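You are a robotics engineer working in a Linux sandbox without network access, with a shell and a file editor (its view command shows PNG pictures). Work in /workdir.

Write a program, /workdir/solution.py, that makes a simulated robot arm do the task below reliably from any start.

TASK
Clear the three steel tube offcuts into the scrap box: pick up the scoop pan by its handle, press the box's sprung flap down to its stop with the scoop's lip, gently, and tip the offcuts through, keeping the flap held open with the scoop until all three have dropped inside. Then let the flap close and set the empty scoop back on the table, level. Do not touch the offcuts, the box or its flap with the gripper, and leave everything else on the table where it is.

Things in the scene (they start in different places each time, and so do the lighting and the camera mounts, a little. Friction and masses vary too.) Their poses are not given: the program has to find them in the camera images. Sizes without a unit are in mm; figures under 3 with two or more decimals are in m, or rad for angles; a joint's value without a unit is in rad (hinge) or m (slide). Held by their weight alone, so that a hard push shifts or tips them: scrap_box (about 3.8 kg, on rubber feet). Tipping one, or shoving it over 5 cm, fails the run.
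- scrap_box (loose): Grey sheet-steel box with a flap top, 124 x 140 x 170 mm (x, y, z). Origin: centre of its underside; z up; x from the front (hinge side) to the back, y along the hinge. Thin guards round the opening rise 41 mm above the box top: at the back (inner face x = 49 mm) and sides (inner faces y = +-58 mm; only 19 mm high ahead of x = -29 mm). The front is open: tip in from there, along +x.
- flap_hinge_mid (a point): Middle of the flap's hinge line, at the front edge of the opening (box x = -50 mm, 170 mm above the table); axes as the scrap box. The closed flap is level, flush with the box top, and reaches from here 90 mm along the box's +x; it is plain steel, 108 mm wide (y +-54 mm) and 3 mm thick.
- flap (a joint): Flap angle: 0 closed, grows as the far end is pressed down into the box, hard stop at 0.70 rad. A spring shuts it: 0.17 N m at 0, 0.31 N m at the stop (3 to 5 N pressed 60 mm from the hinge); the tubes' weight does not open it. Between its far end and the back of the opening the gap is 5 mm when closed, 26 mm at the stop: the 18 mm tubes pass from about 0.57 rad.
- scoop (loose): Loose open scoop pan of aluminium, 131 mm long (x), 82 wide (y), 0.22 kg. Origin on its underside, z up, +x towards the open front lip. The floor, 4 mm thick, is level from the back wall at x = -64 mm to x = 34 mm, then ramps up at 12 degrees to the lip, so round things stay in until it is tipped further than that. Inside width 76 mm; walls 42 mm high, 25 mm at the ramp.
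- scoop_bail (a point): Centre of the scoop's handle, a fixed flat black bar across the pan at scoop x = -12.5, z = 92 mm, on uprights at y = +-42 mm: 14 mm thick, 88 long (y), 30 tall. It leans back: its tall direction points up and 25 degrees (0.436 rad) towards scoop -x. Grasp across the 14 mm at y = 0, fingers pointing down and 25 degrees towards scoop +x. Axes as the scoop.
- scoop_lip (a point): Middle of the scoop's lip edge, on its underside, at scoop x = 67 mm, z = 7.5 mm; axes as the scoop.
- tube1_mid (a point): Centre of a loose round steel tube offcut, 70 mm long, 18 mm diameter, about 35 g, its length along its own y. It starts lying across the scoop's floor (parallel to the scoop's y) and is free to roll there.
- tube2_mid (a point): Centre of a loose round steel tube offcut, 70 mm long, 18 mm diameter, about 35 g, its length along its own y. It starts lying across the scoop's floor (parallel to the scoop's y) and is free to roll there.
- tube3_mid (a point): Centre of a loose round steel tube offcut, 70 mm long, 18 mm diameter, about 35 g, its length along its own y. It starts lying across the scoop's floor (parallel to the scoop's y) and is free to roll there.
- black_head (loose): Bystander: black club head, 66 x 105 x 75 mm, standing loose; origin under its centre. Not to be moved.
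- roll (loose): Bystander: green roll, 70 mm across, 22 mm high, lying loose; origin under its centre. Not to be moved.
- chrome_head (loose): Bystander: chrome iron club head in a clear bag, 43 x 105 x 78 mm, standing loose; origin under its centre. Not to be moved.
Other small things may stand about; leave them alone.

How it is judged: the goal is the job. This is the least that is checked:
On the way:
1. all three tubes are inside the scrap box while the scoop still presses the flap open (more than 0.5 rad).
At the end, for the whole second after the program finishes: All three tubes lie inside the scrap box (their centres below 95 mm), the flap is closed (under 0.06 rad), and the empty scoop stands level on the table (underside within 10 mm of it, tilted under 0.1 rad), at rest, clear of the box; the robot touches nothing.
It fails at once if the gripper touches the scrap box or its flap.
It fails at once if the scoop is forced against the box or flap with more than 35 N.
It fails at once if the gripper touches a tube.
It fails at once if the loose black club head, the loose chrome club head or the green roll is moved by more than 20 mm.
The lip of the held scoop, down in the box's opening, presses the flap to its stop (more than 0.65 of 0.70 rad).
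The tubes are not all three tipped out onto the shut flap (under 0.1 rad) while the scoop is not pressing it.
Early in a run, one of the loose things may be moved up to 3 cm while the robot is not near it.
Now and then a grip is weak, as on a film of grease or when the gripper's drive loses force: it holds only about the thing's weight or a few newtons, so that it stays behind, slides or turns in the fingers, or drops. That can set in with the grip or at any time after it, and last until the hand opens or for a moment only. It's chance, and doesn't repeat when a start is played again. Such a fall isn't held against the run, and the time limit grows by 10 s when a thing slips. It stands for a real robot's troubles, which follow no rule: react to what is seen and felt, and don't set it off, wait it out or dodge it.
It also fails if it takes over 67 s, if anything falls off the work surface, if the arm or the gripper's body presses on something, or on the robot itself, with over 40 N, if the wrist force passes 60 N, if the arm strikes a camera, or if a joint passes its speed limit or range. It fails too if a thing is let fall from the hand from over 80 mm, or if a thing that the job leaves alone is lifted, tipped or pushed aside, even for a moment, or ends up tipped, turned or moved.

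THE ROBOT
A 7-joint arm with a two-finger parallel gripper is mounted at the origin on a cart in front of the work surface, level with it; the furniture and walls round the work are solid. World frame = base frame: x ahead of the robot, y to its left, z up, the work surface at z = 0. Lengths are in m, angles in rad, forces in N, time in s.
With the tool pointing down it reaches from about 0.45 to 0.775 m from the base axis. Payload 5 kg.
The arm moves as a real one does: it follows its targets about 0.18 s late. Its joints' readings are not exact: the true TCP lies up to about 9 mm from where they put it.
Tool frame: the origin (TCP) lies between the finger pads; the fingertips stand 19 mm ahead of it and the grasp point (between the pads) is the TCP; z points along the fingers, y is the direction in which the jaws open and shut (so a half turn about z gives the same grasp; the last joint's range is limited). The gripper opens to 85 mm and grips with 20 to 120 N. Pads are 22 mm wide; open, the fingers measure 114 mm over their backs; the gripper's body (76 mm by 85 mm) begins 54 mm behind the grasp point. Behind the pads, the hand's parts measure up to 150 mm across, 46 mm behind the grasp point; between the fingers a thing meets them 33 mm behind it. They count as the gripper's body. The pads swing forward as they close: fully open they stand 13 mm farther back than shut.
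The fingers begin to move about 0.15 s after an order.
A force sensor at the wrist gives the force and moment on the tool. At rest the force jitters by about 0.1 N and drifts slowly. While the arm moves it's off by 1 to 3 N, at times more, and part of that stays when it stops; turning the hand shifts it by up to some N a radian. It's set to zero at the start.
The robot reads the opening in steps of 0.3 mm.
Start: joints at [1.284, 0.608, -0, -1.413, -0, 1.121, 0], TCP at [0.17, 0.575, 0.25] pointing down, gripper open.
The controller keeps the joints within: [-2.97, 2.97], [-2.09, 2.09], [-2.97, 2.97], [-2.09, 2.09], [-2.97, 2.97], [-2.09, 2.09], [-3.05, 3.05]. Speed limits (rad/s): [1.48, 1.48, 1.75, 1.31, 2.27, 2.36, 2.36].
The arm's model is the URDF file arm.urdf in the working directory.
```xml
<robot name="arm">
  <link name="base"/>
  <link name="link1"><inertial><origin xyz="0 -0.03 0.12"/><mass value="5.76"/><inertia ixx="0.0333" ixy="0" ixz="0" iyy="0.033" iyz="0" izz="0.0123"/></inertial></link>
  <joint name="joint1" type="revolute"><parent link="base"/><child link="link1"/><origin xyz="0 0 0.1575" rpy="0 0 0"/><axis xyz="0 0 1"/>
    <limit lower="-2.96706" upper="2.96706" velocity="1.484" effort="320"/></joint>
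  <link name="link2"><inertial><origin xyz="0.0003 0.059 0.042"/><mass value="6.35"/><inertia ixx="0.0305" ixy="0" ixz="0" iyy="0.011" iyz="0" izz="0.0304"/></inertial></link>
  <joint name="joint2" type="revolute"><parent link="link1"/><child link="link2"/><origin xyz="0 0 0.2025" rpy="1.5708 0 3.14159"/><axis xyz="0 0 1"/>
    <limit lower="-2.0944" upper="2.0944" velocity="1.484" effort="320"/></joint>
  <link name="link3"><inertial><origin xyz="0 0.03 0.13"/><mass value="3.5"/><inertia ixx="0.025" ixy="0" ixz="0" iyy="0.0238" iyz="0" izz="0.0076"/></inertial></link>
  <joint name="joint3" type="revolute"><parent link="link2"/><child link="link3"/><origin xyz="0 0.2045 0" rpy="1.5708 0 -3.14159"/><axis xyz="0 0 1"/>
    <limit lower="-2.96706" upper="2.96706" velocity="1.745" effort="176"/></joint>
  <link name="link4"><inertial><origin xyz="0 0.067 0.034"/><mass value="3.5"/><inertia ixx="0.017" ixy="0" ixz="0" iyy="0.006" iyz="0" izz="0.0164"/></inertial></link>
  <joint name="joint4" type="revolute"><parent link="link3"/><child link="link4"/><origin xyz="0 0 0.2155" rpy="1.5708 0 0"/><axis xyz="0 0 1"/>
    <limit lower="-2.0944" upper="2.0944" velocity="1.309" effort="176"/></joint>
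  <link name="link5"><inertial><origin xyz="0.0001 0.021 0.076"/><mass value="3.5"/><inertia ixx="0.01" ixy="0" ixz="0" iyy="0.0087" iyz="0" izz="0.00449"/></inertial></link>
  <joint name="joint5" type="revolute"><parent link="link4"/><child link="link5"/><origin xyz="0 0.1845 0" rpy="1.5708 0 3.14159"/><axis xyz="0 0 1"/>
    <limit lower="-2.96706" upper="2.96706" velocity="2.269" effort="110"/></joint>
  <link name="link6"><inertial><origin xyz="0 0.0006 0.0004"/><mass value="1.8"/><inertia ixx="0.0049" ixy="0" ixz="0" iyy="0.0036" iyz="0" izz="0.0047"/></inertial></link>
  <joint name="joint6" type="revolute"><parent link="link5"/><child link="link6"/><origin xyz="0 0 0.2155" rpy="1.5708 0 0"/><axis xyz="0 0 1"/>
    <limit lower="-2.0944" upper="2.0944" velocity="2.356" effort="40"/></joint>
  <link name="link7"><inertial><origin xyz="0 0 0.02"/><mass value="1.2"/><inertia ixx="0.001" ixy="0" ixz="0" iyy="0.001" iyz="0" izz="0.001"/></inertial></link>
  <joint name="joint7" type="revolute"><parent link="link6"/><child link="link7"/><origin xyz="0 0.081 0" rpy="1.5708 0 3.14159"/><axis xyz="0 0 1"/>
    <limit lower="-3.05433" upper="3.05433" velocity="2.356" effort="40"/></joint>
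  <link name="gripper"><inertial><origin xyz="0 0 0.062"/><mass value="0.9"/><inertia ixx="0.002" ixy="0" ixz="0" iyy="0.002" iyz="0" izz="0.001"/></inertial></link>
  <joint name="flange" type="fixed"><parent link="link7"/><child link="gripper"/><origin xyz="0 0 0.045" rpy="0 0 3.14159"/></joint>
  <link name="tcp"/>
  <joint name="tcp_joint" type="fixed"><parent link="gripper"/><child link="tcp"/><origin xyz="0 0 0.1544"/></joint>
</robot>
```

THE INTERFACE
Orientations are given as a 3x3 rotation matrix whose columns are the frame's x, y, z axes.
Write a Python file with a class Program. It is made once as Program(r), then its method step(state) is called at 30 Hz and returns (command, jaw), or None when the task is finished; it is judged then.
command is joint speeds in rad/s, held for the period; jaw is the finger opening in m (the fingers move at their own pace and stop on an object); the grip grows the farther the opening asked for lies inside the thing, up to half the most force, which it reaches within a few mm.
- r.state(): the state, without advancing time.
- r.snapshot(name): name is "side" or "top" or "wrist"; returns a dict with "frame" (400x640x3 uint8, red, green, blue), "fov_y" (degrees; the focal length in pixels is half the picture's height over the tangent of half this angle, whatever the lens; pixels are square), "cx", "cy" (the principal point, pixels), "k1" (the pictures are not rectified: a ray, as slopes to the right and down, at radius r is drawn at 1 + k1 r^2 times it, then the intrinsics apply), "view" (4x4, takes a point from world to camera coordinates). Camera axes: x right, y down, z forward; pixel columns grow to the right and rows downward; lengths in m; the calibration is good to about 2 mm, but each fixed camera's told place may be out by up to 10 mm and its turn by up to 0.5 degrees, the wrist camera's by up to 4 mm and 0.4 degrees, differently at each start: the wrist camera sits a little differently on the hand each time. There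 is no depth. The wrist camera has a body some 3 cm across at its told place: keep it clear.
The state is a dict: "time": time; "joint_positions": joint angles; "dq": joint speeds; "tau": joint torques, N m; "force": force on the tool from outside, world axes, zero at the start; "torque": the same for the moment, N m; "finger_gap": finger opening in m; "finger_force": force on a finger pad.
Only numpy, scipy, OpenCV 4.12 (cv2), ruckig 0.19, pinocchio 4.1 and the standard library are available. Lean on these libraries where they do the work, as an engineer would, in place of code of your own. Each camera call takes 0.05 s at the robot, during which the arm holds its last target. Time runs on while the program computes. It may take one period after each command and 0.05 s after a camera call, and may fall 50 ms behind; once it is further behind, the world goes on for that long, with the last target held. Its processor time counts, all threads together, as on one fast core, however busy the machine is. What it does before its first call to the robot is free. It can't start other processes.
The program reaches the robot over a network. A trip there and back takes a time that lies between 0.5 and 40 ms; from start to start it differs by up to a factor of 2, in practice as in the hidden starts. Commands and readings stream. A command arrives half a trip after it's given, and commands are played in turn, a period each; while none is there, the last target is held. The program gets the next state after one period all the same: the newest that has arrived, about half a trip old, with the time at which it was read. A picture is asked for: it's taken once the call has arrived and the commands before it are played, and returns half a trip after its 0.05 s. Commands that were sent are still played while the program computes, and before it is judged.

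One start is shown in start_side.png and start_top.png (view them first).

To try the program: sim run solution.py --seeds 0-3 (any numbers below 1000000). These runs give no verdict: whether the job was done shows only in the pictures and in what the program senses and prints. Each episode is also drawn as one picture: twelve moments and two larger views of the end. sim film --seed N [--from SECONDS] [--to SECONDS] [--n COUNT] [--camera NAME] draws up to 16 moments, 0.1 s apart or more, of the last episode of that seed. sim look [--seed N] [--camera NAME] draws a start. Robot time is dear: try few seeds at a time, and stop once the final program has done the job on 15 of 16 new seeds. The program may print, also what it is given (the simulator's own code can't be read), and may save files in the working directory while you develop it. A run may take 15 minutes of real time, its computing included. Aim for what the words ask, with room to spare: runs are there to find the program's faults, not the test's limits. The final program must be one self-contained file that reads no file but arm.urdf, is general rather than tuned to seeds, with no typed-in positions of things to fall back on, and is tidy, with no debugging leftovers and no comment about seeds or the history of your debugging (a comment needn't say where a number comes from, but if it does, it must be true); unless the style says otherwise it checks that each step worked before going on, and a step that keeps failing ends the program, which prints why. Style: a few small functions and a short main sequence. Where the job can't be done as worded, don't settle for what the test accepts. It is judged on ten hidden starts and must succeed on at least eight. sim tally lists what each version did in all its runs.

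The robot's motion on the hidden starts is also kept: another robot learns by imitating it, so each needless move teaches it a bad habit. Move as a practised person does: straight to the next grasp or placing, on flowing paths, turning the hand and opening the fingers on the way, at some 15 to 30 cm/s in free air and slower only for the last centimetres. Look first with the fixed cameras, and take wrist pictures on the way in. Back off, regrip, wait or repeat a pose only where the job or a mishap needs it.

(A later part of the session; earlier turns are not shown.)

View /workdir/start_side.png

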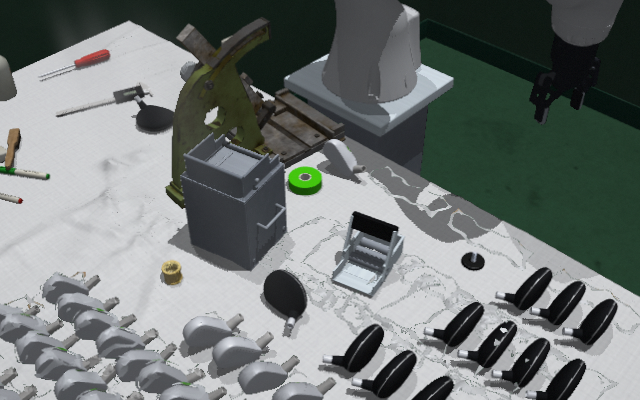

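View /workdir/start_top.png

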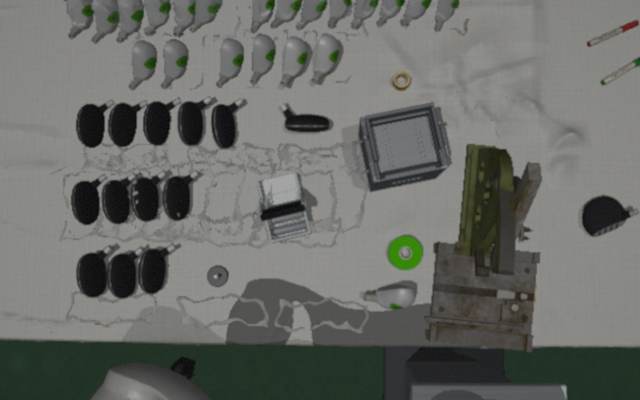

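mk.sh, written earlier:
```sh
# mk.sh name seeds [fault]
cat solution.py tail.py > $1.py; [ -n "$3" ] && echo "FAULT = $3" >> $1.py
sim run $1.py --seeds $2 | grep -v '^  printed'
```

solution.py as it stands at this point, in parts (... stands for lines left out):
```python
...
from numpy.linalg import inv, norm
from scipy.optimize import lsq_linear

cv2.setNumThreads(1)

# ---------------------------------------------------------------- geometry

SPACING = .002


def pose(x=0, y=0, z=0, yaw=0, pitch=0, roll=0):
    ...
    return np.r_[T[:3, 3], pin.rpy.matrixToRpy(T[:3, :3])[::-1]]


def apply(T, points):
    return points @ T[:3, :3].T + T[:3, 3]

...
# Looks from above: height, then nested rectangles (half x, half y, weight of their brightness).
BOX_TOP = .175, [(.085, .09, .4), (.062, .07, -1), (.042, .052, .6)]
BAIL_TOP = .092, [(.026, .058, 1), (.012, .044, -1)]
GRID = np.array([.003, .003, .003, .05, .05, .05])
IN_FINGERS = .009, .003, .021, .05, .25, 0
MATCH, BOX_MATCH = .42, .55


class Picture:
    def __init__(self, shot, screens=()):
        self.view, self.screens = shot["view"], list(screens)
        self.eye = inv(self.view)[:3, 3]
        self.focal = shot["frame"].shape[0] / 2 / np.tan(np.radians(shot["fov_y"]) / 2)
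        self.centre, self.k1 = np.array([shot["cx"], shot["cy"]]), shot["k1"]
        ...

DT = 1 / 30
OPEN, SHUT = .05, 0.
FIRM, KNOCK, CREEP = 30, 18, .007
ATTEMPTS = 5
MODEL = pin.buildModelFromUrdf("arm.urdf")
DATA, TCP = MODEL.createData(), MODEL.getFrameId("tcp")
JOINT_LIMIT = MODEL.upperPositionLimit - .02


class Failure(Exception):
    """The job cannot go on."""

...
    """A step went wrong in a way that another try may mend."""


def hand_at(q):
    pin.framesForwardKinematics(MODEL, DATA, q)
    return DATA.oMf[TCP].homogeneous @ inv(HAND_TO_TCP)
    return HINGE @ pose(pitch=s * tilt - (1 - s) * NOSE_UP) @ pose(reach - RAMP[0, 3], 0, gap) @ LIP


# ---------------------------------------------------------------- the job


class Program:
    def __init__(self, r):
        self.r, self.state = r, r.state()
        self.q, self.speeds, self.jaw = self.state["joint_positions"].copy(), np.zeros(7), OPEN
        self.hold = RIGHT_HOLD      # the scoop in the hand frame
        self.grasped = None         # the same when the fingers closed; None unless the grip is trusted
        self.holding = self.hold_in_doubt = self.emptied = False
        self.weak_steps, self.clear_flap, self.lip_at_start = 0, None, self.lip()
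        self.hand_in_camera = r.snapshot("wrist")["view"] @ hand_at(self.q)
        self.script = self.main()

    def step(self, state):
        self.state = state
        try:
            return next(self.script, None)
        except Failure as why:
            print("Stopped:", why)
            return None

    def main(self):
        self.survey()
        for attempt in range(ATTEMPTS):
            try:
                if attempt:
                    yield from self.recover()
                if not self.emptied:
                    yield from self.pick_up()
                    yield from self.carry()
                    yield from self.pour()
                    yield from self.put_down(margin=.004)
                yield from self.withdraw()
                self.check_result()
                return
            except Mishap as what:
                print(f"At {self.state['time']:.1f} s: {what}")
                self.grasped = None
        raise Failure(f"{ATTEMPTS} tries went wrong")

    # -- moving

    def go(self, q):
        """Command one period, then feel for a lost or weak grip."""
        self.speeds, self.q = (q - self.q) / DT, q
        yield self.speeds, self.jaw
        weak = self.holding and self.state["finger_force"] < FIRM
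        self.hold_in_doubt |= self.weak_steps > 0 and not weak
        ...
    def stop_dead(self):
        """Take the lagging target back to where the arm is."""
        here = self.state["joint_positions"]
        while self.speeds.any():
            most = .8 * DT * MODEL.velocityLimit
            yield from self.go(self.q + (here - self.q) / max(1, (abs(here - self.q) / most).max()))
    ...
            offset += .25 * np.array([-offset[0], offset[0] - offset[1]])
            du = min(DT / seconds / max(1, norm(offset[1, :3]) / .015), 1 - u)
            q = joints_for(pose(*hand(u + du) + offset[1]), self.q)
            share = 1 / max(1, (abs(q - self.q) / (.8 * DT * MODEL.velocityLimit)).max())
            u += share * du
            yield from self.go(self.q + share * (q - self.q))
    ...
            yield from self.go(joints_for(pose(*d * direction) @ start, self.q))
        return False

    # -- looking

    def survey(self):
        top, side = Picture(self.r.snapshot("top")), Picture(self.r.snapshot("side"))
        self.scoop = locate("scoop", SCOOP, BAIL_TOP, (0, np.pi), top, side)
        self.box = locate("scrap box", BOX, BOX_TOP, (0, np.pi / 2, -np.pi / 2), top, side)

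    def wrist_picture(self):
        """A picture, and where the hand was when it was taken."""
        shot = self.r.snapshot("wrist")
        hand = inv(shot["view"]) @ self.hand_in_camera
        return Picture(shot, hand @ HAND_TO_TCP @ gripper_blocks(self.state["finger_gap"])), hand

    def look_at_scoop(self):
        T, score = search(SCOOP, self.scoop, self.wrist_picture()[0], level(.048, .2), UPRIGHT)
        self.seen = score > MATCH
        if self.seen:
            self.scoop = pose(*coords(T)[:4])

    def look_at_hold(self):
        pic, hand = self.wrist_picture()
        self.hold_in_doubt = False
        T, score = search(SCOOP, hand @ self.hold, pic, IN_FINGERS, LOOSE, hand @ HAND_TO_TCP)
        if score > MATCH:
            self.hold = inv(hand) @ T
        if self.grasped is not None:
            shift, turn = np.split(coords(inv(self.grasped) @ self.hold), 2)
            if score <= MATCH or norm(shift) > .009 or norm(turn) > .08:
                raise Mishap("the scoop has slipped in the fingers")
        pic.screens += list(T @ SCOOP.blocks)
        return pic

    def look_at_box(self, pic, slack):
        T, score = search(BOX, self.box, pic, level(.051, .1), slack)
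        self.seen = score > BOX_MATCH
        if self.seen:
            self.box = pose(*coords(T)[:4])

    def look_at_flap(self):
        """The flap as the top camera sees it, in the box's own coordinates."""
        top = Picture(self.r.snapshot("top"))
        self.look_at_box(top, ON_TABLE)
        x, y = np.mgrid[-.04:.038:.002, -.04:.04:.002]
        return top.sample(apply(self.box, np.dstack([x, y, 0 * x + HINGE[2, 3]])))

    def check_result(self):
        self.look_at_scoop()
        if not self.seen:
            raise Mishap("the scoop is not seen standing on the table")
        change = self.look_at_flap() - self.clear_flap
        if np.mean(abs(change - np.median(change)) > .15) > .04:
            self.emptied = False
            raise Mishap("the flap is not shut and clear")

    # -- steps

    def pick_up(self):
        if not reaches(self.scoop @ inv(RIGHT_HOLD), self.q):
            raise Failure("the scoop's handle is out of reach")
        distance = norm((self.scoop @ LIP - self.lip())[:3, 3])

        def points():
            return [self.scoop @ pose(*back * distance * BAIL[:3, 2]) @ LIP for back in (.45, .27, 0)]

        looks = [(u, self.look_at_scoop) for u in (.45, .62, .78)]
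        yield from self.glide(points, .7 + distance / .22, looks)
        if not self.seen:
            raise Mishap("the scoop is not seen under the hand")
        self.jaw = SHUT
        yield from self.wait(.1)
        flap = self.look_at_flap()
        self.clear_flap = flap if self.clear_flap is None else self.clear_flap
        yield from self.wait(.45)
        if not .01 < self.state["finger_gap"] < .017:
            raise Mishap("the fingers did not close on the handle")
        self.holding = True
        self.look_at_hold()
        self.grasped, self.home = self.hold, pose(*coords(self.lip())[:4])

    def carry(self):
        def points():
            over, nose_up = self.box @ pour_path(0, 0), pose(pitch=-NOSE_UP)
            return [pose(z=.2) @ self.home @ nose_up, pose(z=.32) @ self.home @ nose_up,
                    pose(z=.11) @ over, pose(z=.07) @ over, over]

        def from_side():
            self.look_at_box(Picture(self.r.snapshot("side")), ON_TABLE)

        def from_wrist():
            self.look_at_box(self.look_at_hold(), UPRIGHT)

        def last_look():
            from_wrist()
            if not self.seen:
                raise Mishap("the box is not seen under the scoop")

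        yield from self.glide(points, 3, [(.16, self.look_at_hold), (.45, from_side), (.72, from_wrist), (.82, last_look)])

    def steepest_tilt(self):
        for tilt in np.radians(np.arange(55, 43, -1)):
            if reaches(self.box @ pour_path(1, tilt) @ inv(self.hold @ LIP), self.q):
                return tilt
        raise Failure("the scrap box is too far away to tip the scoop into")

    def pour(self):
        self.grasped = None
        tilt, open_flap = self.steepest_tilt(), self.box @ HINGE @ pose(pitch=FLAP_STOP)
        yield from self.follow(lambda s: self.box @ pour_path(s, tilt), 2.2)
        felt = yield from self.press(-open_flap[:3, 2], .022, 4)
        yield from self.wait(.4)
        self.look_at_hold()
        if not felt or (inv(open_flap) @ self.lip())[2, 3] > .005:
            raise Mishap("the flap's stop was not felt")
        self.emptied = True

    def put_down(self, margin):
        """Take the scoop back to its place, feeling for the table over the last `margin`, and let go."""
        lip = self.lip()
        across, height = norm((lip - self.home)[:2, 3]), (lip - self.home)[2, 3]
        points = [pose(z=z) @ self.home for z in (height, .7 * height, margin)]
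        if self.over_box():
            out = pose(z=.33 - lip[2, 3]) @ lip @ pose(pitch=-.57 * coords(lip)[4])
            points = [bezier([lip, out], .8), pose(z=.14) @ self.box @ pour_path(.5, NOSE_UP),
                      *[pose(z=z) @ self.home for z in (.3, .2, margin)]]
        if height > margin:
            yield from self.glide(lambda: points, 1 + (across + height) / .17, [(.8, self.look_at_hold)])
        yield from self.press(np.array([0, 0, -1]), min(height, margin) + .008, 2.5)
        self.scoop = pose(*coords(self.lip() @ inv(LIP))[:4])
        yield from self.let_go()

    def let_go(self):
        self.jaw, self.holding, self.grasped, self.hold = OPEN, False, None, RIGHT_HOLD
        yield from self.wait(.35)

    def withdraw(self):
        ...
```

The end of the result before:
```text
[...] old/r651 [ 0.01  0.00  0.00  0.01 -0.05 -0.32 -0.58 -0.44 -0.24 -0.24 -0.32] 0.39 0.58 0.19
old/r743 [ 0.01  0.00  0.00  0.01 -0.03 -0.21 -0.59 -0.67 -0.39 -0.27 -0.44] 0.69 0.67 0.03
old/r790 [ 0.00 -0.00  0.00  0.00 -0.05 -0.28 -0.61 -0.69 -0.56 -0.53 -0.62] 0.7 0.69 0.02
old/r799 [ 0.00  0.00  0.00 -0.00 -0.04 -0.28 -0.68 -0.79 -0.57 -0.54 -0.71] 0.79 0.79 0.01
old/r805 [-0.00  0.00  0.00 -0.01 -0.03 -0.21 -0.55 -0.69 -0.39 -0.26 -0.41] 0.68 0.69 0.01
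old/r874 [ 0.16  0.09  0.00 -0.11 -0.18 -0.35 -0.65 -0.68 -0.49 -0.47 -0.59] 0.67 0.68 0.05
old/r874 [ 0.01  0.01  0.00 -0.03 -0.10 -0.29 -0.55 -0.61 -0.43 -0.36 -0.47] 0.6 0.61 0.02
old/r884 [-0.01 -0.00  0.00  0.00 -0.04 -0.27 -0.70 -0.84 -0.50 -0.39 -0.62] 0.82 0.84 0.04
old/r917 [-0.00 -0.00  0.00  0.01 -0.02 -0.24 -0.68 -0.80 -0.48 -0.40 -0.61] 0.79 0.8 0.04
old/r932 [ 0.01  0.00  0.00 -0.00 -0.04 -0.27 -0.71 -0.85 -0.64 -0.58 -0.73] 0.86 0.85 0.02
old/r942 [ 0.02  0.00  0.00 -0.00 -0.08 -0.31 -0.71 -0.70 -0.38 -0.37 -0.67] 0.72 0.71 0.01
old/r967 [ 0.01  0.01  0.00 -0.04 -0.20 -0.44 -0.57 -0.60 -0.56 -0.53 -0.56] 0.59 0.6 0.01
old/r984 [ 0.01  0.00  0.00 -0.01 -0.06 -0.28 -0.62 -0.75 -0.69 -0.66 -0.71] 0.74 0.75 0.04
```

```bash
cd /workdir; python - <<'E'
s=open('solution.py').read()
def between(a,b,new):
    global s
    i=s.index(a);j=s.index(b,i) if b else len(s);s=s[:i]+new+s[j:]
between("class Program:","    # -- moving",'''class Program:
    def __init__(self, r):
        self.r, self.state = r, r.state()
        self.q, self.speeds, self.jaw = self.state["joint_positions"].copy(), np.zeros(7), OPEN
        self.hand_in_camera = r.snapshot("wrist")["view"] @ hand_at(self.q)
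        self.hold = RIGHT_HOLD      # the scoop in the hand frame
        self.first_hold = None      # the hold as grasped; set only while a slip calls for a regrip
        self.holding = self.hold_in_doubt = self.emptied = False
        self.weak_steps = 0
        self.lip_at_start = self.lip()
        self.script = self.main()

    def step(self, state):
        self.state = state
        try:
            return next(self.script, None)
        except Failure as why:
            print("Stopped:", why)
            return None

    def main(self):
        self.survey()
        mishaps = []
        while True:
            try:
                if mishaps:
                    yield from self.recover()
                if not self.emptied:
                    yield from self.pick_up()
                    yield from self.carry()
                    yield from self.pour()
                    yield from self.put_down(margin=.004)
                    yield from self.withdraw()
                    require(self.look_at_scoop(), "the scoop is not seen standing on the table")
                self.emptied = self.flap_is_clear()
                require(self.emptied, "the flap is not shut and clear")
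                return
            except Mishap as what:
                print(f"At {self.state['time']:.1f} s: {what}")
                mishaps.append(str(what))
                if mishaps.count(str(what)) >= TRIES or self.state["time"] > LAST_RETRY:
                    raise Failure(f"no more tries: {what}")

''')
between("    # -- looking",None,'''    # -- looking

    def survey(self):
        top, side = Picture(self.r.snapshot("top")), Picture(self.r.snapshot("side"))
        self.scoop = locate("scoop", SCOOP, BAIL_TOP, (0, np.pi), top, side)
        self.box = locate("scrap box", BOX, BOX_TOP, (0, np.pi / 2, -np.pi / 2), top, side)

    def wrist_picture(self):
        """A picture, and where the hand was when it was taken."""
        shot = self.r.snapshot("wrist")
        hand = inv(shot["view"]) @ self.hand_in_camera
        return Picture(shot, hand @ HAND_TO_TCP @ gripper_blocks(self.state["finger_gap"])), hand

    def look_at_scoop(self):
        T, score = search(SCOOP, self.scoop, self.wrist_picture()[0], level(.048, .2), UPRIGHT)
        if score > MATCH:
            self.scoop = levelled(T)
        return score > MATCH

    def look_at_box(self, pic, slack):
        T, score = search(BOX, self.box, pic, level(.051, .1), slack)
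        if score > BOX_MATCH:
            self.box = levelled(T)
        return score > BOX_MATCH

    def look_at_hold(self):
        """Measure the scoop in the fingers. Returns the picture, with the scoop marked as hiding things."""
        pic, hand = self.wrist_picture()
        T, score = search(SCOOP, hand @ self.hold, pic, IN_FINGERS, LOOSE, hand @ HAND_TO_TCP)
        self.hold_in_doubt = False
        if score > MATCH:
            self.hold = inv(hand) @ T
        if self.first_hold is not None:
            shift, turn = np.split(coords(inv(self.first_hold) @ self.hold), 2)
            require(score > MATCH and norm(shift) < .009 and norm(turn) < .08, "the scoop slipped in the fingers")
        pic.screens += list(T @ SCOOP.blocks)
        return pic

    def flap_is_clear(self):
        """A shut flap shows a thin dark slot behind its far end; a tube left on it covers that slot."""
        top = Picture(self.r.snapshot("top"))
        require(self.look_at_box(top, ON_TABLE), "the box is not seen from above")
        x, y = np.meshgrid([.034, .04, .042, .044], np.linspace(-.012, .012, 13), indexing="ij")
        shade = top.sample(apply(self.box, np.dstack([x, y, 0 * x + HINGE[2, 3]])))
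        return np.median(shade[0] - shade[1:], axis=1).max() > .22

    # -- steps

    def pick_up(self):
        if not reaches(self.scoop @ inv(RIGHT_HOLD), self.q):
            raise Failure("the scoop's handle is out of reach")
        distance = norm((self.scoop @ LIP - self.lip())[:3, 3])

        def points():
            return [self.scoop @ pose(*back * distance * BAIL[:3, 2]) @ LIP for back in (.45, .27, 0)]

        yield from self.glide(points, .7 + distance / .22, [
            (.45, self.look_at_scoop),
            (.62, lambda: require(self.look_at_scoop(), "the scoop is not seen under the hand")),
            (.78, self.look_at_scoop)])
        self.jaw = SHUT
        yield from self.wait(.6)
        require(.01 < self.state["finger_gap"] < .017, "the fingers did not close on the handle")
        self.holding = True
        self.look_at_hold()
        self.first_hold, self.home = self.hold, levelled(self.lip())

    def carry(self):
        def points():
            raised, over = self.home @ pose(pitch=-NOSE_UP), self.box @ pour_path(0, 0)
            return [pose(z=.19) @ raised, pose(z=.31) @ raised, pose(z=.1) @ over, pose(z=.06) @ over, over]

        def box_from_wrist():
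            return self.look_at_box(self.look_at_hold(), UPRIGHT)

        yield from self.glide(points, 3, [
            (.16, self.look_at_hold),
            (.45, lambda: self.look_at_box(Picture(self.r.snapshot("side")), ON_TABLE)),
            (.72, box_from_wrist),
            (.82, lambda: require(box_from_wrist(), "the box is not seen under the scoop"))])

    def pour(self):
        """Once begun, the pour is seen through even if the grip slips, so that no tube stays on the flap."""
        self.first_hold = None
        tilt = steepest_tilt(self.box, self.hold, self.q)
        yield from self.follow(lambda s: self.box @ pour_path(s, tilt), 2.2)
        open_flap = self.box @ HINGE @ pose(pitch=FLAP_STOP)
        felt = yield from self.press(-open_flap[:3, 2], .022, 4)
        yield from self.wait(.3)
        self.look_at_hold()
        require(felt and (inv(open_flap) @ self.lip())[2, 3] < .005, "the flap did not reach its stop")
        self.emptied = True

    def put_down(self, margin):
        """Take the scoop back to its place, feel for the table over the last `margin`, and let go."""
        lip = self.lip()
        across, height = norm((lip - self.home)[:2, 3]), (lip - self.home)[2, 3]
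        points = [pose(z=z) @ self.home for z in (height, .7 * height, margin)]
        if self.over_box():
            x, y, _, yaw, pitch, _ = coords(lip)
            points = [pose(x, y, .29, yaw, .55 * pitch), pose(z=.14) @ self.box @ pour_path(.5, NOSE_UP),
                      *[pose(z=z) @ self.home for z in (.3, .2, margin)]]
        if height > margin:
            yield from self.glide(lambda: points, 1 + (across + height) / .17, [(.8, self.look_at_hold)])
        yield from self.press(np.array([0, 0, -1]), min(height, margin) + .008, 2.5)
        self.scoop = levelled(self.lip() @ inv(LIP))
        yield from self.let_go()

    def let_go(self):
        self.jaw, self.holding, self.hold = OPEN, False, RIGHT_HOLD
        yield from self.wait(.35)

    def withdraw(self):
        away = pose(*.07 * (self.lip() @ BAIL)[:3, 2]) @ self.lip()
        yield from self.glide(lambda: [away], .6)

    def recover(self):
        """Stop, set the scoop down if it is still in the fingers, and find it again."""
        self.first_hold = None
        yield from self.brake()
        if self.holding:
            self.look_at_hold()
            yield from self.put_down(margin=.015)
        else:
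            yield from self.let_go()
        seen = self.look_at_scoop()
        if self.emptied or not seen:
            yield from self.withdraw()
        if not seen:
            yield from self.glide(lambda: [pose(z=.1) @ self.lip_at_start, self.lip_at_start], 2.5)
            yield from self.wait(.2)
            self.survey()
''')
s=s.replace("self.grasped","self.first_hold")
s=s.replace('''        if self.first_hold is not None and self.weak_steps > 8 and not self.over_box():
            raise Mishap("the grip is weak")
''','''        if self.first_hold is not None and self.weak_steps > 8:
            require(self.over_box(), "the grip is weak")
''')
between("        while self.speeds.any():","    def lip(",'''        most = TOP_SHARE * DT * MODEL.velocityLimit
        for q in np.linspace(self.q, here, 2 + int((abs(here - self.q) / most).max()))[1:]:
            yield from self.go(q)
        self.speeds = np.zeros(7)

''')
s=s.replace("(.8 * DT * MODEL","(TOP_SHARE * DT * MODEL")
s=s.replace("FIRM, KNOCK, CREEP = 30, 18, .007\nATTEMPTS = 5\n","""FIRM = 30           # N on a pad; less is a weak grip
KNOCK = 18          # N at the wrist; more stops a move
CREEP = .007        # m/s while feeling for contact
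TOP_SHARE = .8      # of the joints' speed limits
TRIES, LAST_RETRY = 3, 45
""")
s=s.replace("MATCH, BOX_MATCH = .42, .55","MATCH, BOX_MATCH = .38, .55     # least mean edge strength of a true fit")
s=s.replace('''

# ---------------------------------------------------------------- the job''','''

def steepest_tilt(box, hold, q):
    """The steepest last tilt within reach. From 52 degrees on, only the lip touches the open flap."""
    for tilt in np.radians(np.arange(55, 43, -1)):
        if reaches(box @ pour_path(1, tilt) @ inv(hold @ LIP), q):
            return tilt
    raise Failure("the scrap box is too far away to tip the scoop into")


# ---------------------------------------------------------------- the job''')
i=s.index("class Failure");j=s.index("def hand_at");exc=s[i:j];s=s[:i]+s[j:]
s=s.replace("cv2.setNumThreads(1)\n\n","cv2.setNumThreads(1)\n\n\n"+exc+'''def require(ok, otherwise):
    if not ok:
        raise Mishap(otherwise)


''')
s=s.replace('''def apply(''','''def levelled(T):
    return pose(*coords(T)[:4])


def apply(''')
s=s.replace("GRID = np.array([.003, .003, .003, .05, .05, .05])\nIN_FINGERS","# The steps of a search, and its spans in the TCP frame for a scoop that may have slipped.\nGRID = np.array([.003, .003, .003, .05, .05, .05])\nIN_FINGERS")
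s=s.replace("SPACING = .002\n","SPACING = .002      # of the points along a model's edges\n")
s=s.replace("class Picture:\n",'class Picture:\n    """A snapshot prepared for edge fitting; `screens` are blocks that hide parts of the scene."""\n\n')
open('solution.py','w').write(s)
E
cat solution.py; mv data/r*.pkl old/
sh mk.sh d0 111 & sh mk.sh d1 13 "(13.1,13.45,.018)" & sh mk.sh d2 15 "(3.5,99,.0141)" &
cat solution.py tail.py > d3.py; cat >> d3.py <<'E'
_full=_P.pour
def _half(self):
    _P.pour=_full
    self.first_hold=None
    yield from self.follow(lambda s: self.box @ pour_path(.36*s, .95), 1.2)
    yield from self.wait(.5)
    self.look_at_hold(); self.emptied=True
_P.pour=_half
E
sim run d3.py --seeds 110; wait
```

```text
"""Tip three tube offcuts from a scoop into a flap-top scrap box, then put the scoop back.

The scoop and the box are found by fitting block models to picture edges: roughly in the
fixed cameras, closely in the wrist camera while moving. The flap's stop and the table are felt.
"""
import itertools
from math import comb

import cv2
import numpy as np
import pinocchio as pin
from numpy.linalg import inv, norm
from scipy.optimize import lsq_linear

cv2.setNumThreads(1)


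class Failure(Exception):
    """The job cannot go on."""


class Mishap(Exception):
    """A step went wrong in a way that another try may mend."""


def require(ok, otherwise):
    if not ok:
        raise Mishap(otherwise)


# ---------------------------------------------------------------- geometry

SPACING = .002      # of the points along a model's edges


def pose(x=0, y=0, z=0, yaw=0, pitch=0, roll=0):
    T = np.eye(4)
    T[:3, :3] = pin.rpy.rpyToMatrix(roll, pitch, yaw)
    T[:3, 3] = x, y, z
    return T


def coords(T):
    """The arguments of pose() that give T."""
    return np.r_[T[:3, 3], pin.rpy.matrixToRpy(T[:3, :3])[::-1]]


def levelled(T):
    return pose(*coords(T)[:4])


def apply(T, points):
    return points @ T[:3, :3].T + T[:3, 3]


def bezier(poses, s):
    n = len(poses) - 1
    return pose(*sum(comb(n, i) * s ** i * (1 - s) ** (n - i) * coords(T) for i, T in enumerate(poses)))


def block(xs, ys, zs, frame=np.eye(4)):
    """A cuboid between bounds in mm, as the map onto it from the cube [-1, 1]^3."""
    low, high = np.sort([xs, ys, zs]).T / 1000
    return frame @ pose(*(low + high) / 2) @ np.diag(np.r_[(high - low) / 2, 1])


def pair(xs, ys, zs, frame=np.eye(4)):
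    """A block and its mirror image in y."""
    return [block(xs, side * np.array(ys), zs, frame) for side in (1, -1)]


def hidden(points, eye, blocks):
    """Which points have a block between them and the eye."""
    to_cube = inv(blocks)
    start = (to_cube[:, :3, :3] @ eye + to_cube[:, :3, 3])[:, :, None]
    ray = to_cube[:, :3, :3] @ (points - eye).T + 1e-9
    a, b = (-1 - start) / ray, (1 - start) / ray
    enter, leave = np.minimum(a, b).max(1), np.maximum(a, b).min(1)
    return (np.minimum(leave, 1) - np.maximum(enter, 0) > 2e-3).any(0)


class Shape:
    """A solid made of blocks, with points and tangents along its outside edges."""

    def __init__(self, blocks):
        self.blocks = np.array(blocks)
        to_cube, points, tangents = inv(self.blocks), [], []
        for B, axis, a, b in itertools.product(blocks, range(3), (-1, 1), (-1, 1)):
            half = norm(B[:3, :3], axis=0)
            along, u, v = np.roll(B[:3, :3] / half, -axis, 1).T
            n = int(2 * half[axis] / SPACING)
            p = apply(B, np.roll(np.c_[np.linspace(-1, 1, 2 * n + 1)[1::2], [a] * n, [b] * n], axis, 1))
            solid = sum((abs(to_cube[:, :3, :3] @ (p + 1e-4 * d).T + to_cube[:, :3, 3:]).max(1) < 1).any(0)
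                        for d in (u + v, u - v, v - u, -u - v))
            points += list(p[solid == 1])
            tangents += [along] * (solid == 1).sum()
        self.points, self.tangents = np.array(points), np.array(tangents)


BAIL = pose(-.0125, 0, .092, pitch=-.436)
RAMP = pose(.034, pitch=-.21)
LIP = pose(.067, 0, .0075)
HINGE = pose(-.05, 0, .17)
FLAP_STOP = .70
NOSE_UP = .1    # keeps the tubes against the back wall on the way
# The hand frame lies at the TCP and has the axes of a rightly held scoop.
HAND_TO_TCP = pose(pitch=-.436) @ pose(yaw=np.pi / 2, roll=np.pi)
RIGHT_HOLD = pose(*-BAIL[:3, 3])

BOX = Shape([block((-62, 62), (-70, 70), (2, 170)), block((-45.5, 40), (-54, 54), (169, 170.2)),
             block((49, 55), (-62, 62), (170, 214)), *pair((-29, 49), (58, 62), (170, 211)),
             *pair((-55, -29), (58, 62), (170, 189))])
SCOOP = Shape([block((-6.7, 6.7), (-44, 44), (-15, 15), BAIL), *pair((-9, 9), (41, 44), (-88, 0), BAIL),
               block((-63, 34), (-38, 38), (0, 4)), block((0, 34), (-38, 38), (0, 4), RAMP),
               block((-67, -63), (-38, 38), (0, 43)), *pair((-67, 32), (38, 41), (0, 43)),
               *pair((0, 34), (38, 41), (0, 23), RAMP)])


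def gripper_blocks(gap):
    """What the gripper hides from a camera, in the TCP frame."""
    g = 500 * gap
    return np.array([block((-38, 38), (-45, 45), (-150, -58)), *pair((-14, 14), (g - 3, g + 16), (-25, 21)),
                     *pair((-17, 17), (g - 3, g + 45), (-90, -20))])


# ---------------------------------------------------------------- vision

# How far a fit may be expected to shift (x, y, z) and turn (about x, y, z).
ON_TABLE = np.array([.02, .02, 1e-5, 1e-5, 1e-5, .1])
UPRIGHT = np.array([.02, .02, .01, .005, .005, .1])
LOOSE = np.array([.01, .01, .01, .1, .1, .1])
# Looks from above: height, then nested rectangles (half x, half y, weight of their brightness).
BOX_TOP = .175, [(.085, .09, .4), (.062, .07, -1), (.042, .052, .6)]
BAIL_TOP = .092, [(.026, .058, 1), (.012, .044, -1)]
# The steps of a search, and its spans in the TCP frame for a scoop that may have slipped.
GRID = np.array([.003, .003, .003, .05, .05, .05])
IN_FINGERS = .009, .003, .021, .05, .25, 0
MATCH, BOX_MATCH = .38, .55     # least mean edge strength of a true fit


class Picture:
    """A snapshot prepared for edge fitting; `screens` are blocks that hide parts of the scene."""

    def __init__(self, shot, screens=()):
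        self.view, self.screens = shot["view"], list(screens)
        self.eye = inv(self.view)[:3, 3]
        self.focal = shot["frame"].shape[0] / 2 / np.tan(np.radians(shot["fov_y"]) / 2)
        self.centre, self.k1 = np.array([shot["cx"], shot["cy"]]), shot["k1"]
        self.shade = cv2.log(cv2.cvtColor(shot["frame"], cv2.COLOR_RGB2GRAY).astype("f4") + 25)
        smooth = cv2.GaussianBlur(self.shade, (0, 0), .8)
        self.slope = cv2.merge([cv2.Sobel(smooth, -1, *order, scale=1 / 8) for order in ((1, 0), (0, 1))])

    def project(self, points):
        p = apply(self.view, points)
        ray = p[..., :2] / p[..., 2:]
        return self.focal * ray * (1 + self.k1 * (ray ** 2).sum(-1, keepdims=True)) + self.centre

    def sample(self, points):
        """Log brightness at a grid of world points."""
        return cv2.remap(self.shade, self.project(points).astype("f4"), None, cv2.INTER_LINEAR,
                         borderMode=cv2.BORDER_REPLICATE)

    def visible(self, shape, T):
        """The shape's edge points and tangents that are in sight when it is at T, some 4 pixels apart."""
        p = apply(T, shape.points)
        pixels = self.project(p)
        length = norm(self.project(apply(T, shape.points + SPACING * shape.tangents)) - pixels, axis=1)
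        seen = np.diff(np.cumsum(length) // 4, prepend=0) > 0
        seen &= (abs(pixels - self.centre) < self.centre - 10).all(1)
        seen[seen] = ~hidden(p[seen], self.eye, np.array([*T @ shape.blocks, *self.screens]))
        return shape.points[seen], shape.tangents[seen]

    def outline(self, edges, T):
        """Pixels and normals of edge points, and how the pixels move as T shifts and turns."""
        p = apply(T, edges[0])
        pixels = self.project(p)
        shift = np.stack([self.project(p + d) - pixels for d in 1e-5 * np.eye(3)], -1) / 1e-5
        along = np.einsum("nij,nj->ni", shift, edges[1] @ T[:3, :3].T)
        normal = along[:, ::-1] * [1, -1] / norm(along, axis=1, keepdims=True)
        return pixels, normal, np.concatenate([shift, np.cross((p - T[:3, 3])[:, None], shift)], 2)

    def contrast(self, pixels, normal):
        """Strength, 0 to 1, of an edge with each row's normal at that row's pixels."""
        g = cv2.remap(self.slope, pixels.astype("f4"), None, cv2.INTER_LINEAR)
        nx, ny = normal.astype("f4").T[:, :, None]
        across = np.maximum(abs(g[..., 0] * nx + g[..., 1] * ny) - abs(g[..., 0] * ny - g[..., 1] * nx), 0)
        return across / (across + .02)


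def fit(shape, T, pic, slack):
    """Pull the shape's edges onto the picture's. Returns the pose and the mean edge strength."""
    edges = pic.visible(shape, T)
    if len(edges[0]) < 30:
        return T, 0
    offsets = np.arange(-6, 6.1, .5)
    T, moved, prior = T.copy(), np.zeros(6), np.diag(4 / slack ** 2)
    for width in (2.5, 2.5, 2, 2, 1.5, 1.5, 1.2, 1, 1, 1, 1, 1):
        pixels, normal, J = pic.outline(edges, T)
        strength = pic.contrast(pixels[:, None] + offsets[:, None] * normal[:, None], normal)
        peak = strength >= cv2.dilate(strength, np.ones((1, 3)))
        w = peak * strength ** 2 * np.exp(-.5 * (offsets / width) ** 2)
        w /= w.sum(1, keepdims=True) + .15
        A = np.einsum("ni,nij->nj", normal, J)
        step = np.linalg.solve(A.T @ (A * w.sum(1)[:, None]) + prior, A.T @ (w @ offsets) - prior @ moved)
        moved += step
        T[:3, 3] += step[:3]
        T[:3, :3] = pin.exp3(step[3:]) @ T[:3, :3]
    return T, strength[:, len(offsets) // 2].mean()


def search(shape, T, pic, spans, slack, frame=None):
    """Fit the shape, starting from the best match within shifts and turns `spans` about a frame near T."""
    edges = [e[::3] for e in pic.visible(shape, T)]
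    if len(edges[0]) < 10:
        return T, 0
    frame = T if frame is None else frame
    steps = [step * np.arange(-round(span / step), round(span / step) + 1) for span, step in zip(spans, GRID)]
    moves = np.array(np.meshgrid(*steps)).reshape(6, -1).T
    pixels, normal, J = pic.outline(edges, T)
    to_world = np.kron(np.eye(2), T[:3, :3]) @ pin.SE3(inv(T) @ frame).action
    pixels = pixels.astype("f4")[:, None] + moves.astype("f4") @ (J @ to_world).transpose(0, 2, 1).astype("f4")
    score = pic.contrast(pixels, normal).mean(0) - .002 * norm(moves / GRID, axis=1)
    best = moves[score.argmax()]
    stayed = fit(shape, T, pic, slack)
    moved = fit(shape, frame @ pose(*best[:3], *best[:2:-1]) @ inv(frame) @ T, pic, slack)
    return moved if moved[1] > stayed[1] + .01 else stayed


def level(shift, turn):
    """Search spans for a thing that may have slid and turned on the table."""
    return shift, shift, 0, 0, 0, turn


def candidates(top, height, rectangles, count=3, cell=.004):
    """The places within the arm's reach that look most like the given rectangles from above."""
    X, Y = np.mgrid[.1:.8:cell, -.5:.8:cell]
    plan = top.sample(np.dstack([X, Y, 0 * X + height]))
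    half = int(np.hypot(*rectangles[0][:2]) / cell)
    a, b = np.mgrid[-half:half + 1, -half:half + 1] * cell
    yaws, scores = np.radians(np.arange(-90, 90, 9)), []
    for yaw in yaws:
        u, v = abs(a * np.cos(yaw) + b * np.sin(yaw)), abs(b * np.cos(yaw) - a * np.sin(yaw))
        zone = sum((u < x) & (v < y) for x, y, _ in rectangles)
        kernel = sum(w * (zone == i) / (zone == i).sum() for i, (_, _, w) in enumerate(rectangles, 1))
        scores.append(cv2.filter2D(plan, -1, kernel.astype("f4")))
    scores = np.array(scores)
    best = scores.max(0) * (np.hypot(X, Y) > .45) * (np.hypot(X, Y) < .775)
    for _ in range(count):
        i, j = np.unravel_index(best.argmax(), best.shape)
        yield pose(X[i, j], Y[i, j], yaw=yaws[scores[:, i, j].argmax()])
        best[np.hypot(X - X[i, j], Y - Y[i, j]) < .05] = 0


def locate(name, shape, looks, turns, top, side):
    """A standing thing's pose: the mean of what the two fixed cameras make of it."""
    found = []
    for place, turn in itertools.product(candidates(top, *looks), turns):
        A, a = search(shape, place @ pose(yaw=turn), top, level(.021, .15), ON_TABLE)
        B, b = search(shape, A, side, level(.03, 0), ON_TABLE)
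        found.append(((a + b) / 2, bezier([A, B], .5)))
    score, T = max(found, key=lambda f: f[0])
    if score < MATCH:
        raise Failure(f"the {name} is not seen standing within reach")
    return T


# ---------------------------------------------------------------- arm

DT = 1 / 30
OPEN, SHUT = .05, 0.
FIRM = 30           # N on a pad; less is a weak grip
KNOCK = 18          # N at the wrist; more stops a move
CREEP = .007        # m/s while feeling for contact
TOP_SHARE = .8      # of the joints' speed limits
TRIES, LAST_RETRY = 3, 45
MODEL = pin.buildModelFromUrdf("arm.urdf")
DATA, TCP = MODEL.createData(), MODEL.getFrameId("tcp")
JOINT_LIMIT = MODEL.upperPositionLimit - .02


def hand_at(q):
    pin.framesForwardKinematics(MODEL, DATA, q)
    return DATA.oMf[TCP].homogeneous @ inv(HAND_TO_TCP)


def joints_for(hand, q, rounds=3):
    """Damped least-squares inverse kinematics from q. At a joint's limit the hand's tilt gives way."""
    weight = np.array([1, 1, 1, .1, .1, .1])
    for _ in range(rounds):
        now = hand_at(q)
        error = weight * np.r_[hand[:3, 3] - now[:3, 3], pin.log3(hand[:3, :3] @ now[:3, :3].T)]
        J = weight[:, None] * pin.computeFrameJacobian(MODEL, DATA, q, TCP, pin.LOCAL_WORLD_ALIGNED)
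        upright_elbow = -.01 * q * np.eye(7)[2]
        bounds = np.maximum(-JOINT_LIMIT - q, -.2), np.minimum(JOINT_LIMIT - q, .2)
        q = q + lsq_linear(np.r_[J, .002 * np.eye(7)], np.r_[error, .002 * upright_elbow], bounds, "bvls").x
    return q


def reaches(hand, q):
    """Whether the hand can get to a pose from q without the elbow locking straight."""
    q = joints_for(hand, q, rounds=16)
    return norm(hand_at(q) - hand) < 2e-3 and q[3] < -.25


def pour_path(s, tilt):
    """The lip in the box frame as the scoop rolls over the hinge, from nose up (s = 0) to `tilt` (s = 1).

    The scoop's floor stays a small gap above the hinge and its front reaches well over the flap, so the
    flap is pressed before the tubes roll out. The path ends where the flap should meet its stop.
    """
    reach = .044 - .02 * s      # of the ramp's foot past the hinge
    slope = np.tan(tilt - FLAP_STOP)
    last_gap = max(.024 * slope, (.024 + LIP[0, 3] - RAMP[0, 3]) * slope - LIP[2, 3])
    gap = .005 + .004 * (1 - s) ** 6 + (last_gap - .005) * s ** 2
    return HINGE @ pose(pitch=s * tilt - (1 - s) * NOSE_UP) @ pose(reach - RAMP[0, 3], 0, gap) @ LIP


def steepest_tilt(box, hold, q):
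    """The steepest last tilt within reach. From 52 degrees on, only the lip touches the open flap."""
    for tilt in np.radians(np.arange(55, 43, -1)):
        if reaches(box @ pour_path(1, tilt) @ inv(hold @ LIP), q):
            return tilt
    raise Failure("the scrap box is too far away to tip the scoop into")


# ---------------------------------------------------------------- the job


class Program:
    def __init__(self, r):
        self.r, self.state = r, r.state()
        self.q, self.speeds, self.jaw = self.state["joint_positions"].copy(), np.zeros(7), OPEN
        self.hand_in_camera = r.snapshot("wrist")["view"] @ hand_at(self.q)
        self.hold = RIGHT_HOLD      # the scoop in the hand frame
        self.first_hold = None      # the hold as grasped; set only while a slip calls for a regrip
        self.holding = self.hold_in_doubt = self.emptied = False
        self.weak_steps = 0
        self.lip_at_start = self.lip()
        self.script = self.main()

    def step(self, state):
        self.state = state
        try:
            return next(self.script, None)
        except Failure as why:
            print("Stopped:", why)
            return None

    def main(self):
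        self.survey()
        mishaps = []
        while True:
            try:
                if mishaps:
                    yield from self.recover()
                if not self.emptied:
                    yield from self.pick_up()
                    yield from self.carry()
                    yield from self.pour()
                    yield from self.put_down(margin=.004)
                    yield from self.withdraw()
                    require(self.look_at_scoop(), "the scoop is not seen standing on the table")
                self.emptied = self.flap_is_clear()
                require(self.emptied, "the flap is not shut and clear")
                return
            except Mishap as what:
                print(f"At {self.state['time']:.1f} s: {what}")
                mishaps.append(str(what))
                if mishaps.count(str(what)) >= TRIES or self.state["time"] > LAST_RETRY:
                    raise Failure(f"no more tries: {what}")

    # -- moving

    def go(self, q):
        """Command one period, then feel for a lost or weak grip."""
        self.speeds, self.q = (q - self.q) / DT, q
        yield self.speeds, self.jaw
        weak = self.holding and self.state["finger_force"] < FIRM
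        self.hold_in_doubt |= self.weak_steps > 0 and not weak
        self.weak_steps = self.weak_steps + 1 if weak else 0
        if self.holding and self.state["finger_gap"] < .008:
            self.holding = False
            raise Mishap("the scoop left the fingers")
        if self.first_hold is not None and self.weak_steps > 8:
            require(self.over_box(), "the grip is weak")

    def wait(self, seconds):
        for _ in range(round(seconds / DT)):
            yield from self.go(self.q)

    def brake(self):
        for speeds in np.linspace(self.speeds, 0, 8)[1:]:
            yield from self.go(self.q + speeds * DT)

    def stop_dead(self):
        """Take the lagging target back to where the arm is."""
        here = self.state["joint_positions"]
        most = TOP_SHARE * DT * MODEL.velocityLimit
        for q in np.linspace(self.q, here, 2 + int((abs(here - self.q) / most).max()))[1:]:
            yield from self.go(q)
        self.speeds = np.zeros(7)

    def lip(self):
        return hand_at(self.q) @ self.hold @ LIP

    def over_box(self):
        return norm((self.lip() - self.box)[:2, 3]) < .12

    def follow(self, path, seconds, looks=()):
        """Move the lip along path(0..1). Looks (share of the time, function) may shift the path on the way."""
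        def hand(u):
            return coords(path(u * u * (3 - 2 * u)) @ inv(self.hold @ LIP))

        u, looks, limit = 0, list(looks), max(KNOCK, norm(self.state["force"]) + 5)
        offset = np.tile(coords(hand_at(self.q)) - hand(0), (2, 1))     # fades out through two filters
        while u < 1 or norm(offset[1, :3]) > 1e-3:
            if norm(self.state["force"]) > limit:
                yield from self.stop_dead()
                raise Mishap("the hand met something")
            if self.holding and self.hold_in_doubt:
                looks.insert(0, (u, self.look_at_hold))
            if looks and u >= looks[0][0]:
                before = hand(u)
                looks.pop(0)[1]()
                offset += before - hand(u)
            offset += .25 * np.array([-offset[0], offset[0] - offset[1]])
            du = min(DT / seconds / max(1, norm(offset[1, :3]) / .015), 1 - u)
            q = joints_for(pose(*hand(u + du) + offset[1]), self.q)
            share = 1 / max(1, (abs(q - self.q) / (TOP_SHARE * DT * MODEL.velocityLimit)).max())
            u += share * du
            yield from self.go(self.q + share * (q - self.q))

    def glide(self, points, seconds, looks=()):
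        """Follow a Bezier curve from here through the lip poses that points() gives."""
        start = hand_at(self.q)
        yield from self.follow(lambda s: bezier([start @ self.hold @ LIP, *points()], s), seconds, looks)

    def press(self, direction, travel, force):
        """Creep on until the opposing force has grown by `force`, and stay there. False if it never does."""
        start, base = hand_at(self.q), self.state["force"]
        for d in np.arange(0, travel, CREEP * DT):
            if (base - self.state["force"]) @ direction > force or norm(self.state["force"]) > KNOCK:
                yield from self.stop_dead()
                return True
            yield from self.go(joints_for(pose(*d * direction) @ start, self.q))
        return False

    # -- looking

    def survey(self):
        top, side = Picture(self.r.snapshot("top")), Picture(self.r.snapshot("side"))
        self.scoop = locate("scoop", SCOOP, BAIL_TOP, (0, np.pi), top, side)
        self.box = locate("scrap box", BOX, BOX_TOP, (0, np.pi / 2, -np.pi / 2), top, side)

    def wrist_picture(self):
        """A picture, and where the hand was when it was taken."""
        shot = self.r.snapshot("wrist")
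        hand = inv(shot["view"]) @ self.hand_in_camera
        return Picture(shot, hand @ HAND_TO_TCP @ gripper_blocks(self.state["finger_gap"])), hand

    def look_at_scoop(self):
        T, score = search(SCOOP, self.scoop, self.wrist_picture()[0], level(.048, .2), UPRIGHT)
        if score > MATCH:
            self.scoop = levelled(T)
        return score > MATCH

    def look_at_box(self, pic, slack):
        T, score = search(BOX, self.box, pic, level(.051, .1), slack)
        if score > BOX_MATCH:
            self.box = levelled(T)
        return score > BOX_MATCH

    def look_at_hold(self):
        """Measure the scoop in the fingers. Returns the picture, with the scoop marked as hiding things."""
        pic, hand = self.wrist_picture()
        T, score = search(SCOOP, hand @ self.hold, pic, IN_FINGERS, LOOSE, hand @ HAND_TO_TCP)
        self.hold_in_doubt = False
        if score > MATCH:
            self.hold = inv(hand) @ T
        if self.first_hold is not None:
            shift, turn = np.split(coords(inv(self.first_hold) @ self.hold), 2)
            require(score > MATCH and norm(shift) < .009 and norm(turn) < .08, "the scoop slipped in the fingers")
        pic.screens += list(T @ SCOOP.blocks)
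        return pic

    def flap_is_clear(self):
        """A shut flap shows a thin dark slot behind its far end; a tube left on it covers that slot."""
        top = Picture(self.r.snapshot("top"))
        require(self.look_at_box(top, ON_TABLE), "the box is not seen from above")
        x, y = np.meshgrid([.034, .04, .042, .044], np.linspace(-.012, .012, 13), indexing="ij")
        shade = top.sample(apply(self.box, np.dstack([x, y, 0 * x + HINGE[2, 3]])))
        return np.median(shade[0] - shade[1:], axis=1).max() > .22

    # -- steps

    def pick_up(self):
        if not reaches(self.scoop @ inv(RIGHT_HOLD), self.q):
            raise Failure("the scoop's handle is out of reach")
        distance = norm((self.scoop @ LIP - self.lip())[:3, 3])

        def points():
            return [self.scoop @ pose(*back * distance * BAIL[:3, 2]) @ LIP for back in (.45, .27, 0)]

        yield from self.glide(points, .7 + distance / .22, [
            (.45, self.look_at_scoop),
            (.62, lambda: require(self.look_at_scoop(), "the scoop is not seen under the hand")),
            (.78, self.look_at_scoop)])
        self.jaw = SHUT
        yield from self.wait(.6)
        require(.01 < self.state["finger_gap"] < .017, "the fingers did not close on the handle")
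        self.holding = True
        self.look_at_hold()
        self.first_hold, self.home = self.hold, levelled(self.lip())

    def carry(self):
        def points():
            raised, over = self.home @ pose(pitch=-NOSE_UP), self.box @ pour_path(0, 0)
            return [pose(z=.19) @ raised, pose(z=.31) @ raised, pose(z=.1) @ over, pose(z=.06) @ over, over]

        def box_from_wrist():
            return self.look_at_box(self.look_at_hold(), UPRIGHT)

        yield from self.glide(points, 3, [
            (.16, self.look_at_hold),
            (.45, lambda: self.look_at_box(Picture(self.r.snapshot("side")), ON_TABLE)),
            (.72, box_from_wrist),
            (.82, lambda: require(box_from_wrist(), "the box is not seen under the scoop"))])

    def pour(self):
        """Once begun, the pour is seen through even if the grip slips, so that no tube stays on the flap."""
        self.first_hold = None
        tilt = steepest_tilt(self.box, self.hold, self.q)
        yield from self.follow(lambda s: self.box @ pour_path(s, tilt), 2.2)
        open_flap = self.box @ HINGE @ pose(pitch=FLAP_STOP)
        felt = yield from self.press(-open_flap[:3, 2], .022, 4)
        yield from self.wait(.3)
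        self.look_at_hold()
        require(felt and (inv(open_flap) @ self.lip())[2, 3] < .005, "the flap did not reach its stop")
        self.emptied = True

    def put_down(self, margin):
        """Take the scoop back to its place, feel for the table over the last `margin`, and let go."""
        lip = self.lip()
        across, height = norm((lip - self.home)[:2, 3]), (lip - self.home)[2, 3]
        points = [pose(z=z) @ self.home for z in (height, .7 * height, margin)]
        if self.over_box():
            x, y, _, yaw, pitch, _ = coords(lip)
            points = [pose(x, y, .29, yaw, .55 * pitch), pose(z=.14) @ self.box @ pour_path(.5, NOSE_UP),
                      *[pose(z=z) @ self.home for z in (.3, .2, margin)]]
        if height > margin:
            yield from self.glide(lambda: points, 1 + (across + height) / .17, [(.8, self.look_at_hold)])
        yield from self.press(np.array([0, 0, -1]), min(height, margin) + .008, 2.5)
        self.scoop = levelled(self.lip() @ inv(LIP))
        yield from self.let_go()

    def let_go(self):
        self.jaw, self.holding, self.hold = OPEN, False, RIGHT_HOLD
        yield from self.wait(.35)

    def withdraw(self):
        away = pose(*.07 * (self.lip() @ BAIL)[:3, 2]) @ self.lip()
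        yield from self.glide(lambda: [away], .6)

    def recover(self):
        """Stop, set the scoop down if it is still in the fingers, and find it again."""
        self.first_hold = None
        yield from self.brake()
        if self.holding:
            self.look_at_hold()
            yield from self.put_down(margin=.015)
        else:
            yield from self.let_go()
        seen = self.look_at_scoop()
        if self.emptied or not seen:
            yield from self.withdraw()
        if not seen:
            yield from self.glide(lambda: [pose(z=.1) @ self.lip_at_start, self.lip_at_start], 2.5)
            yield from self.wait(.2)
            self.survey()
seed 111: ran (17.6 s, 0.49 s of it while the program computed)
  peaks (forces smoothed over 0.04 s; joint_speed as a share of its limit): {'wrist_N': 9.88, 'joint_speed': 0.64}
    log 92357260
seed 111 drawn, picture: /workdir/pics/film_51_111.png
1 run
seed 13: ran (19.57 s, 0.91 s of it while the program computed)
  peaks (forces smoothed over 0.04 s; joint_speed as a share of its limit): {'wrist_N': 10.25, 'joint_speed': 0.77}
    log 98618260
    At 13.7 s: the scoop left the fingers
seed 13 drawn, picture: /workdir/pics/film_53_13.png
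1 run
seed 110: ran (30.88 s, 0.5 s of it while the program computed)
  peaks (forces smoothed over 0.04 s; joint_speed as a share of its limit): {'wrist_N': 10.0, 'joint_speed': 0.8}
  printed:
    log 45861677
    At 14.6 s: the flap is not shut and clear
seed 15: ran (16.43 s, 0.59 s of it while the program computed)
  peaks (forces smoothed over 0.04 s; joint_speed as a share of its limit): {'wrist_N': 12.24, 'joint_speed': 0.78}
    log 28513077
seed 15 drawn, picture: /workdir/pics/film_54_15.png
1 run
seed 110 drawn, picture: /workdir/pics/film_52_110.png
1 run
```

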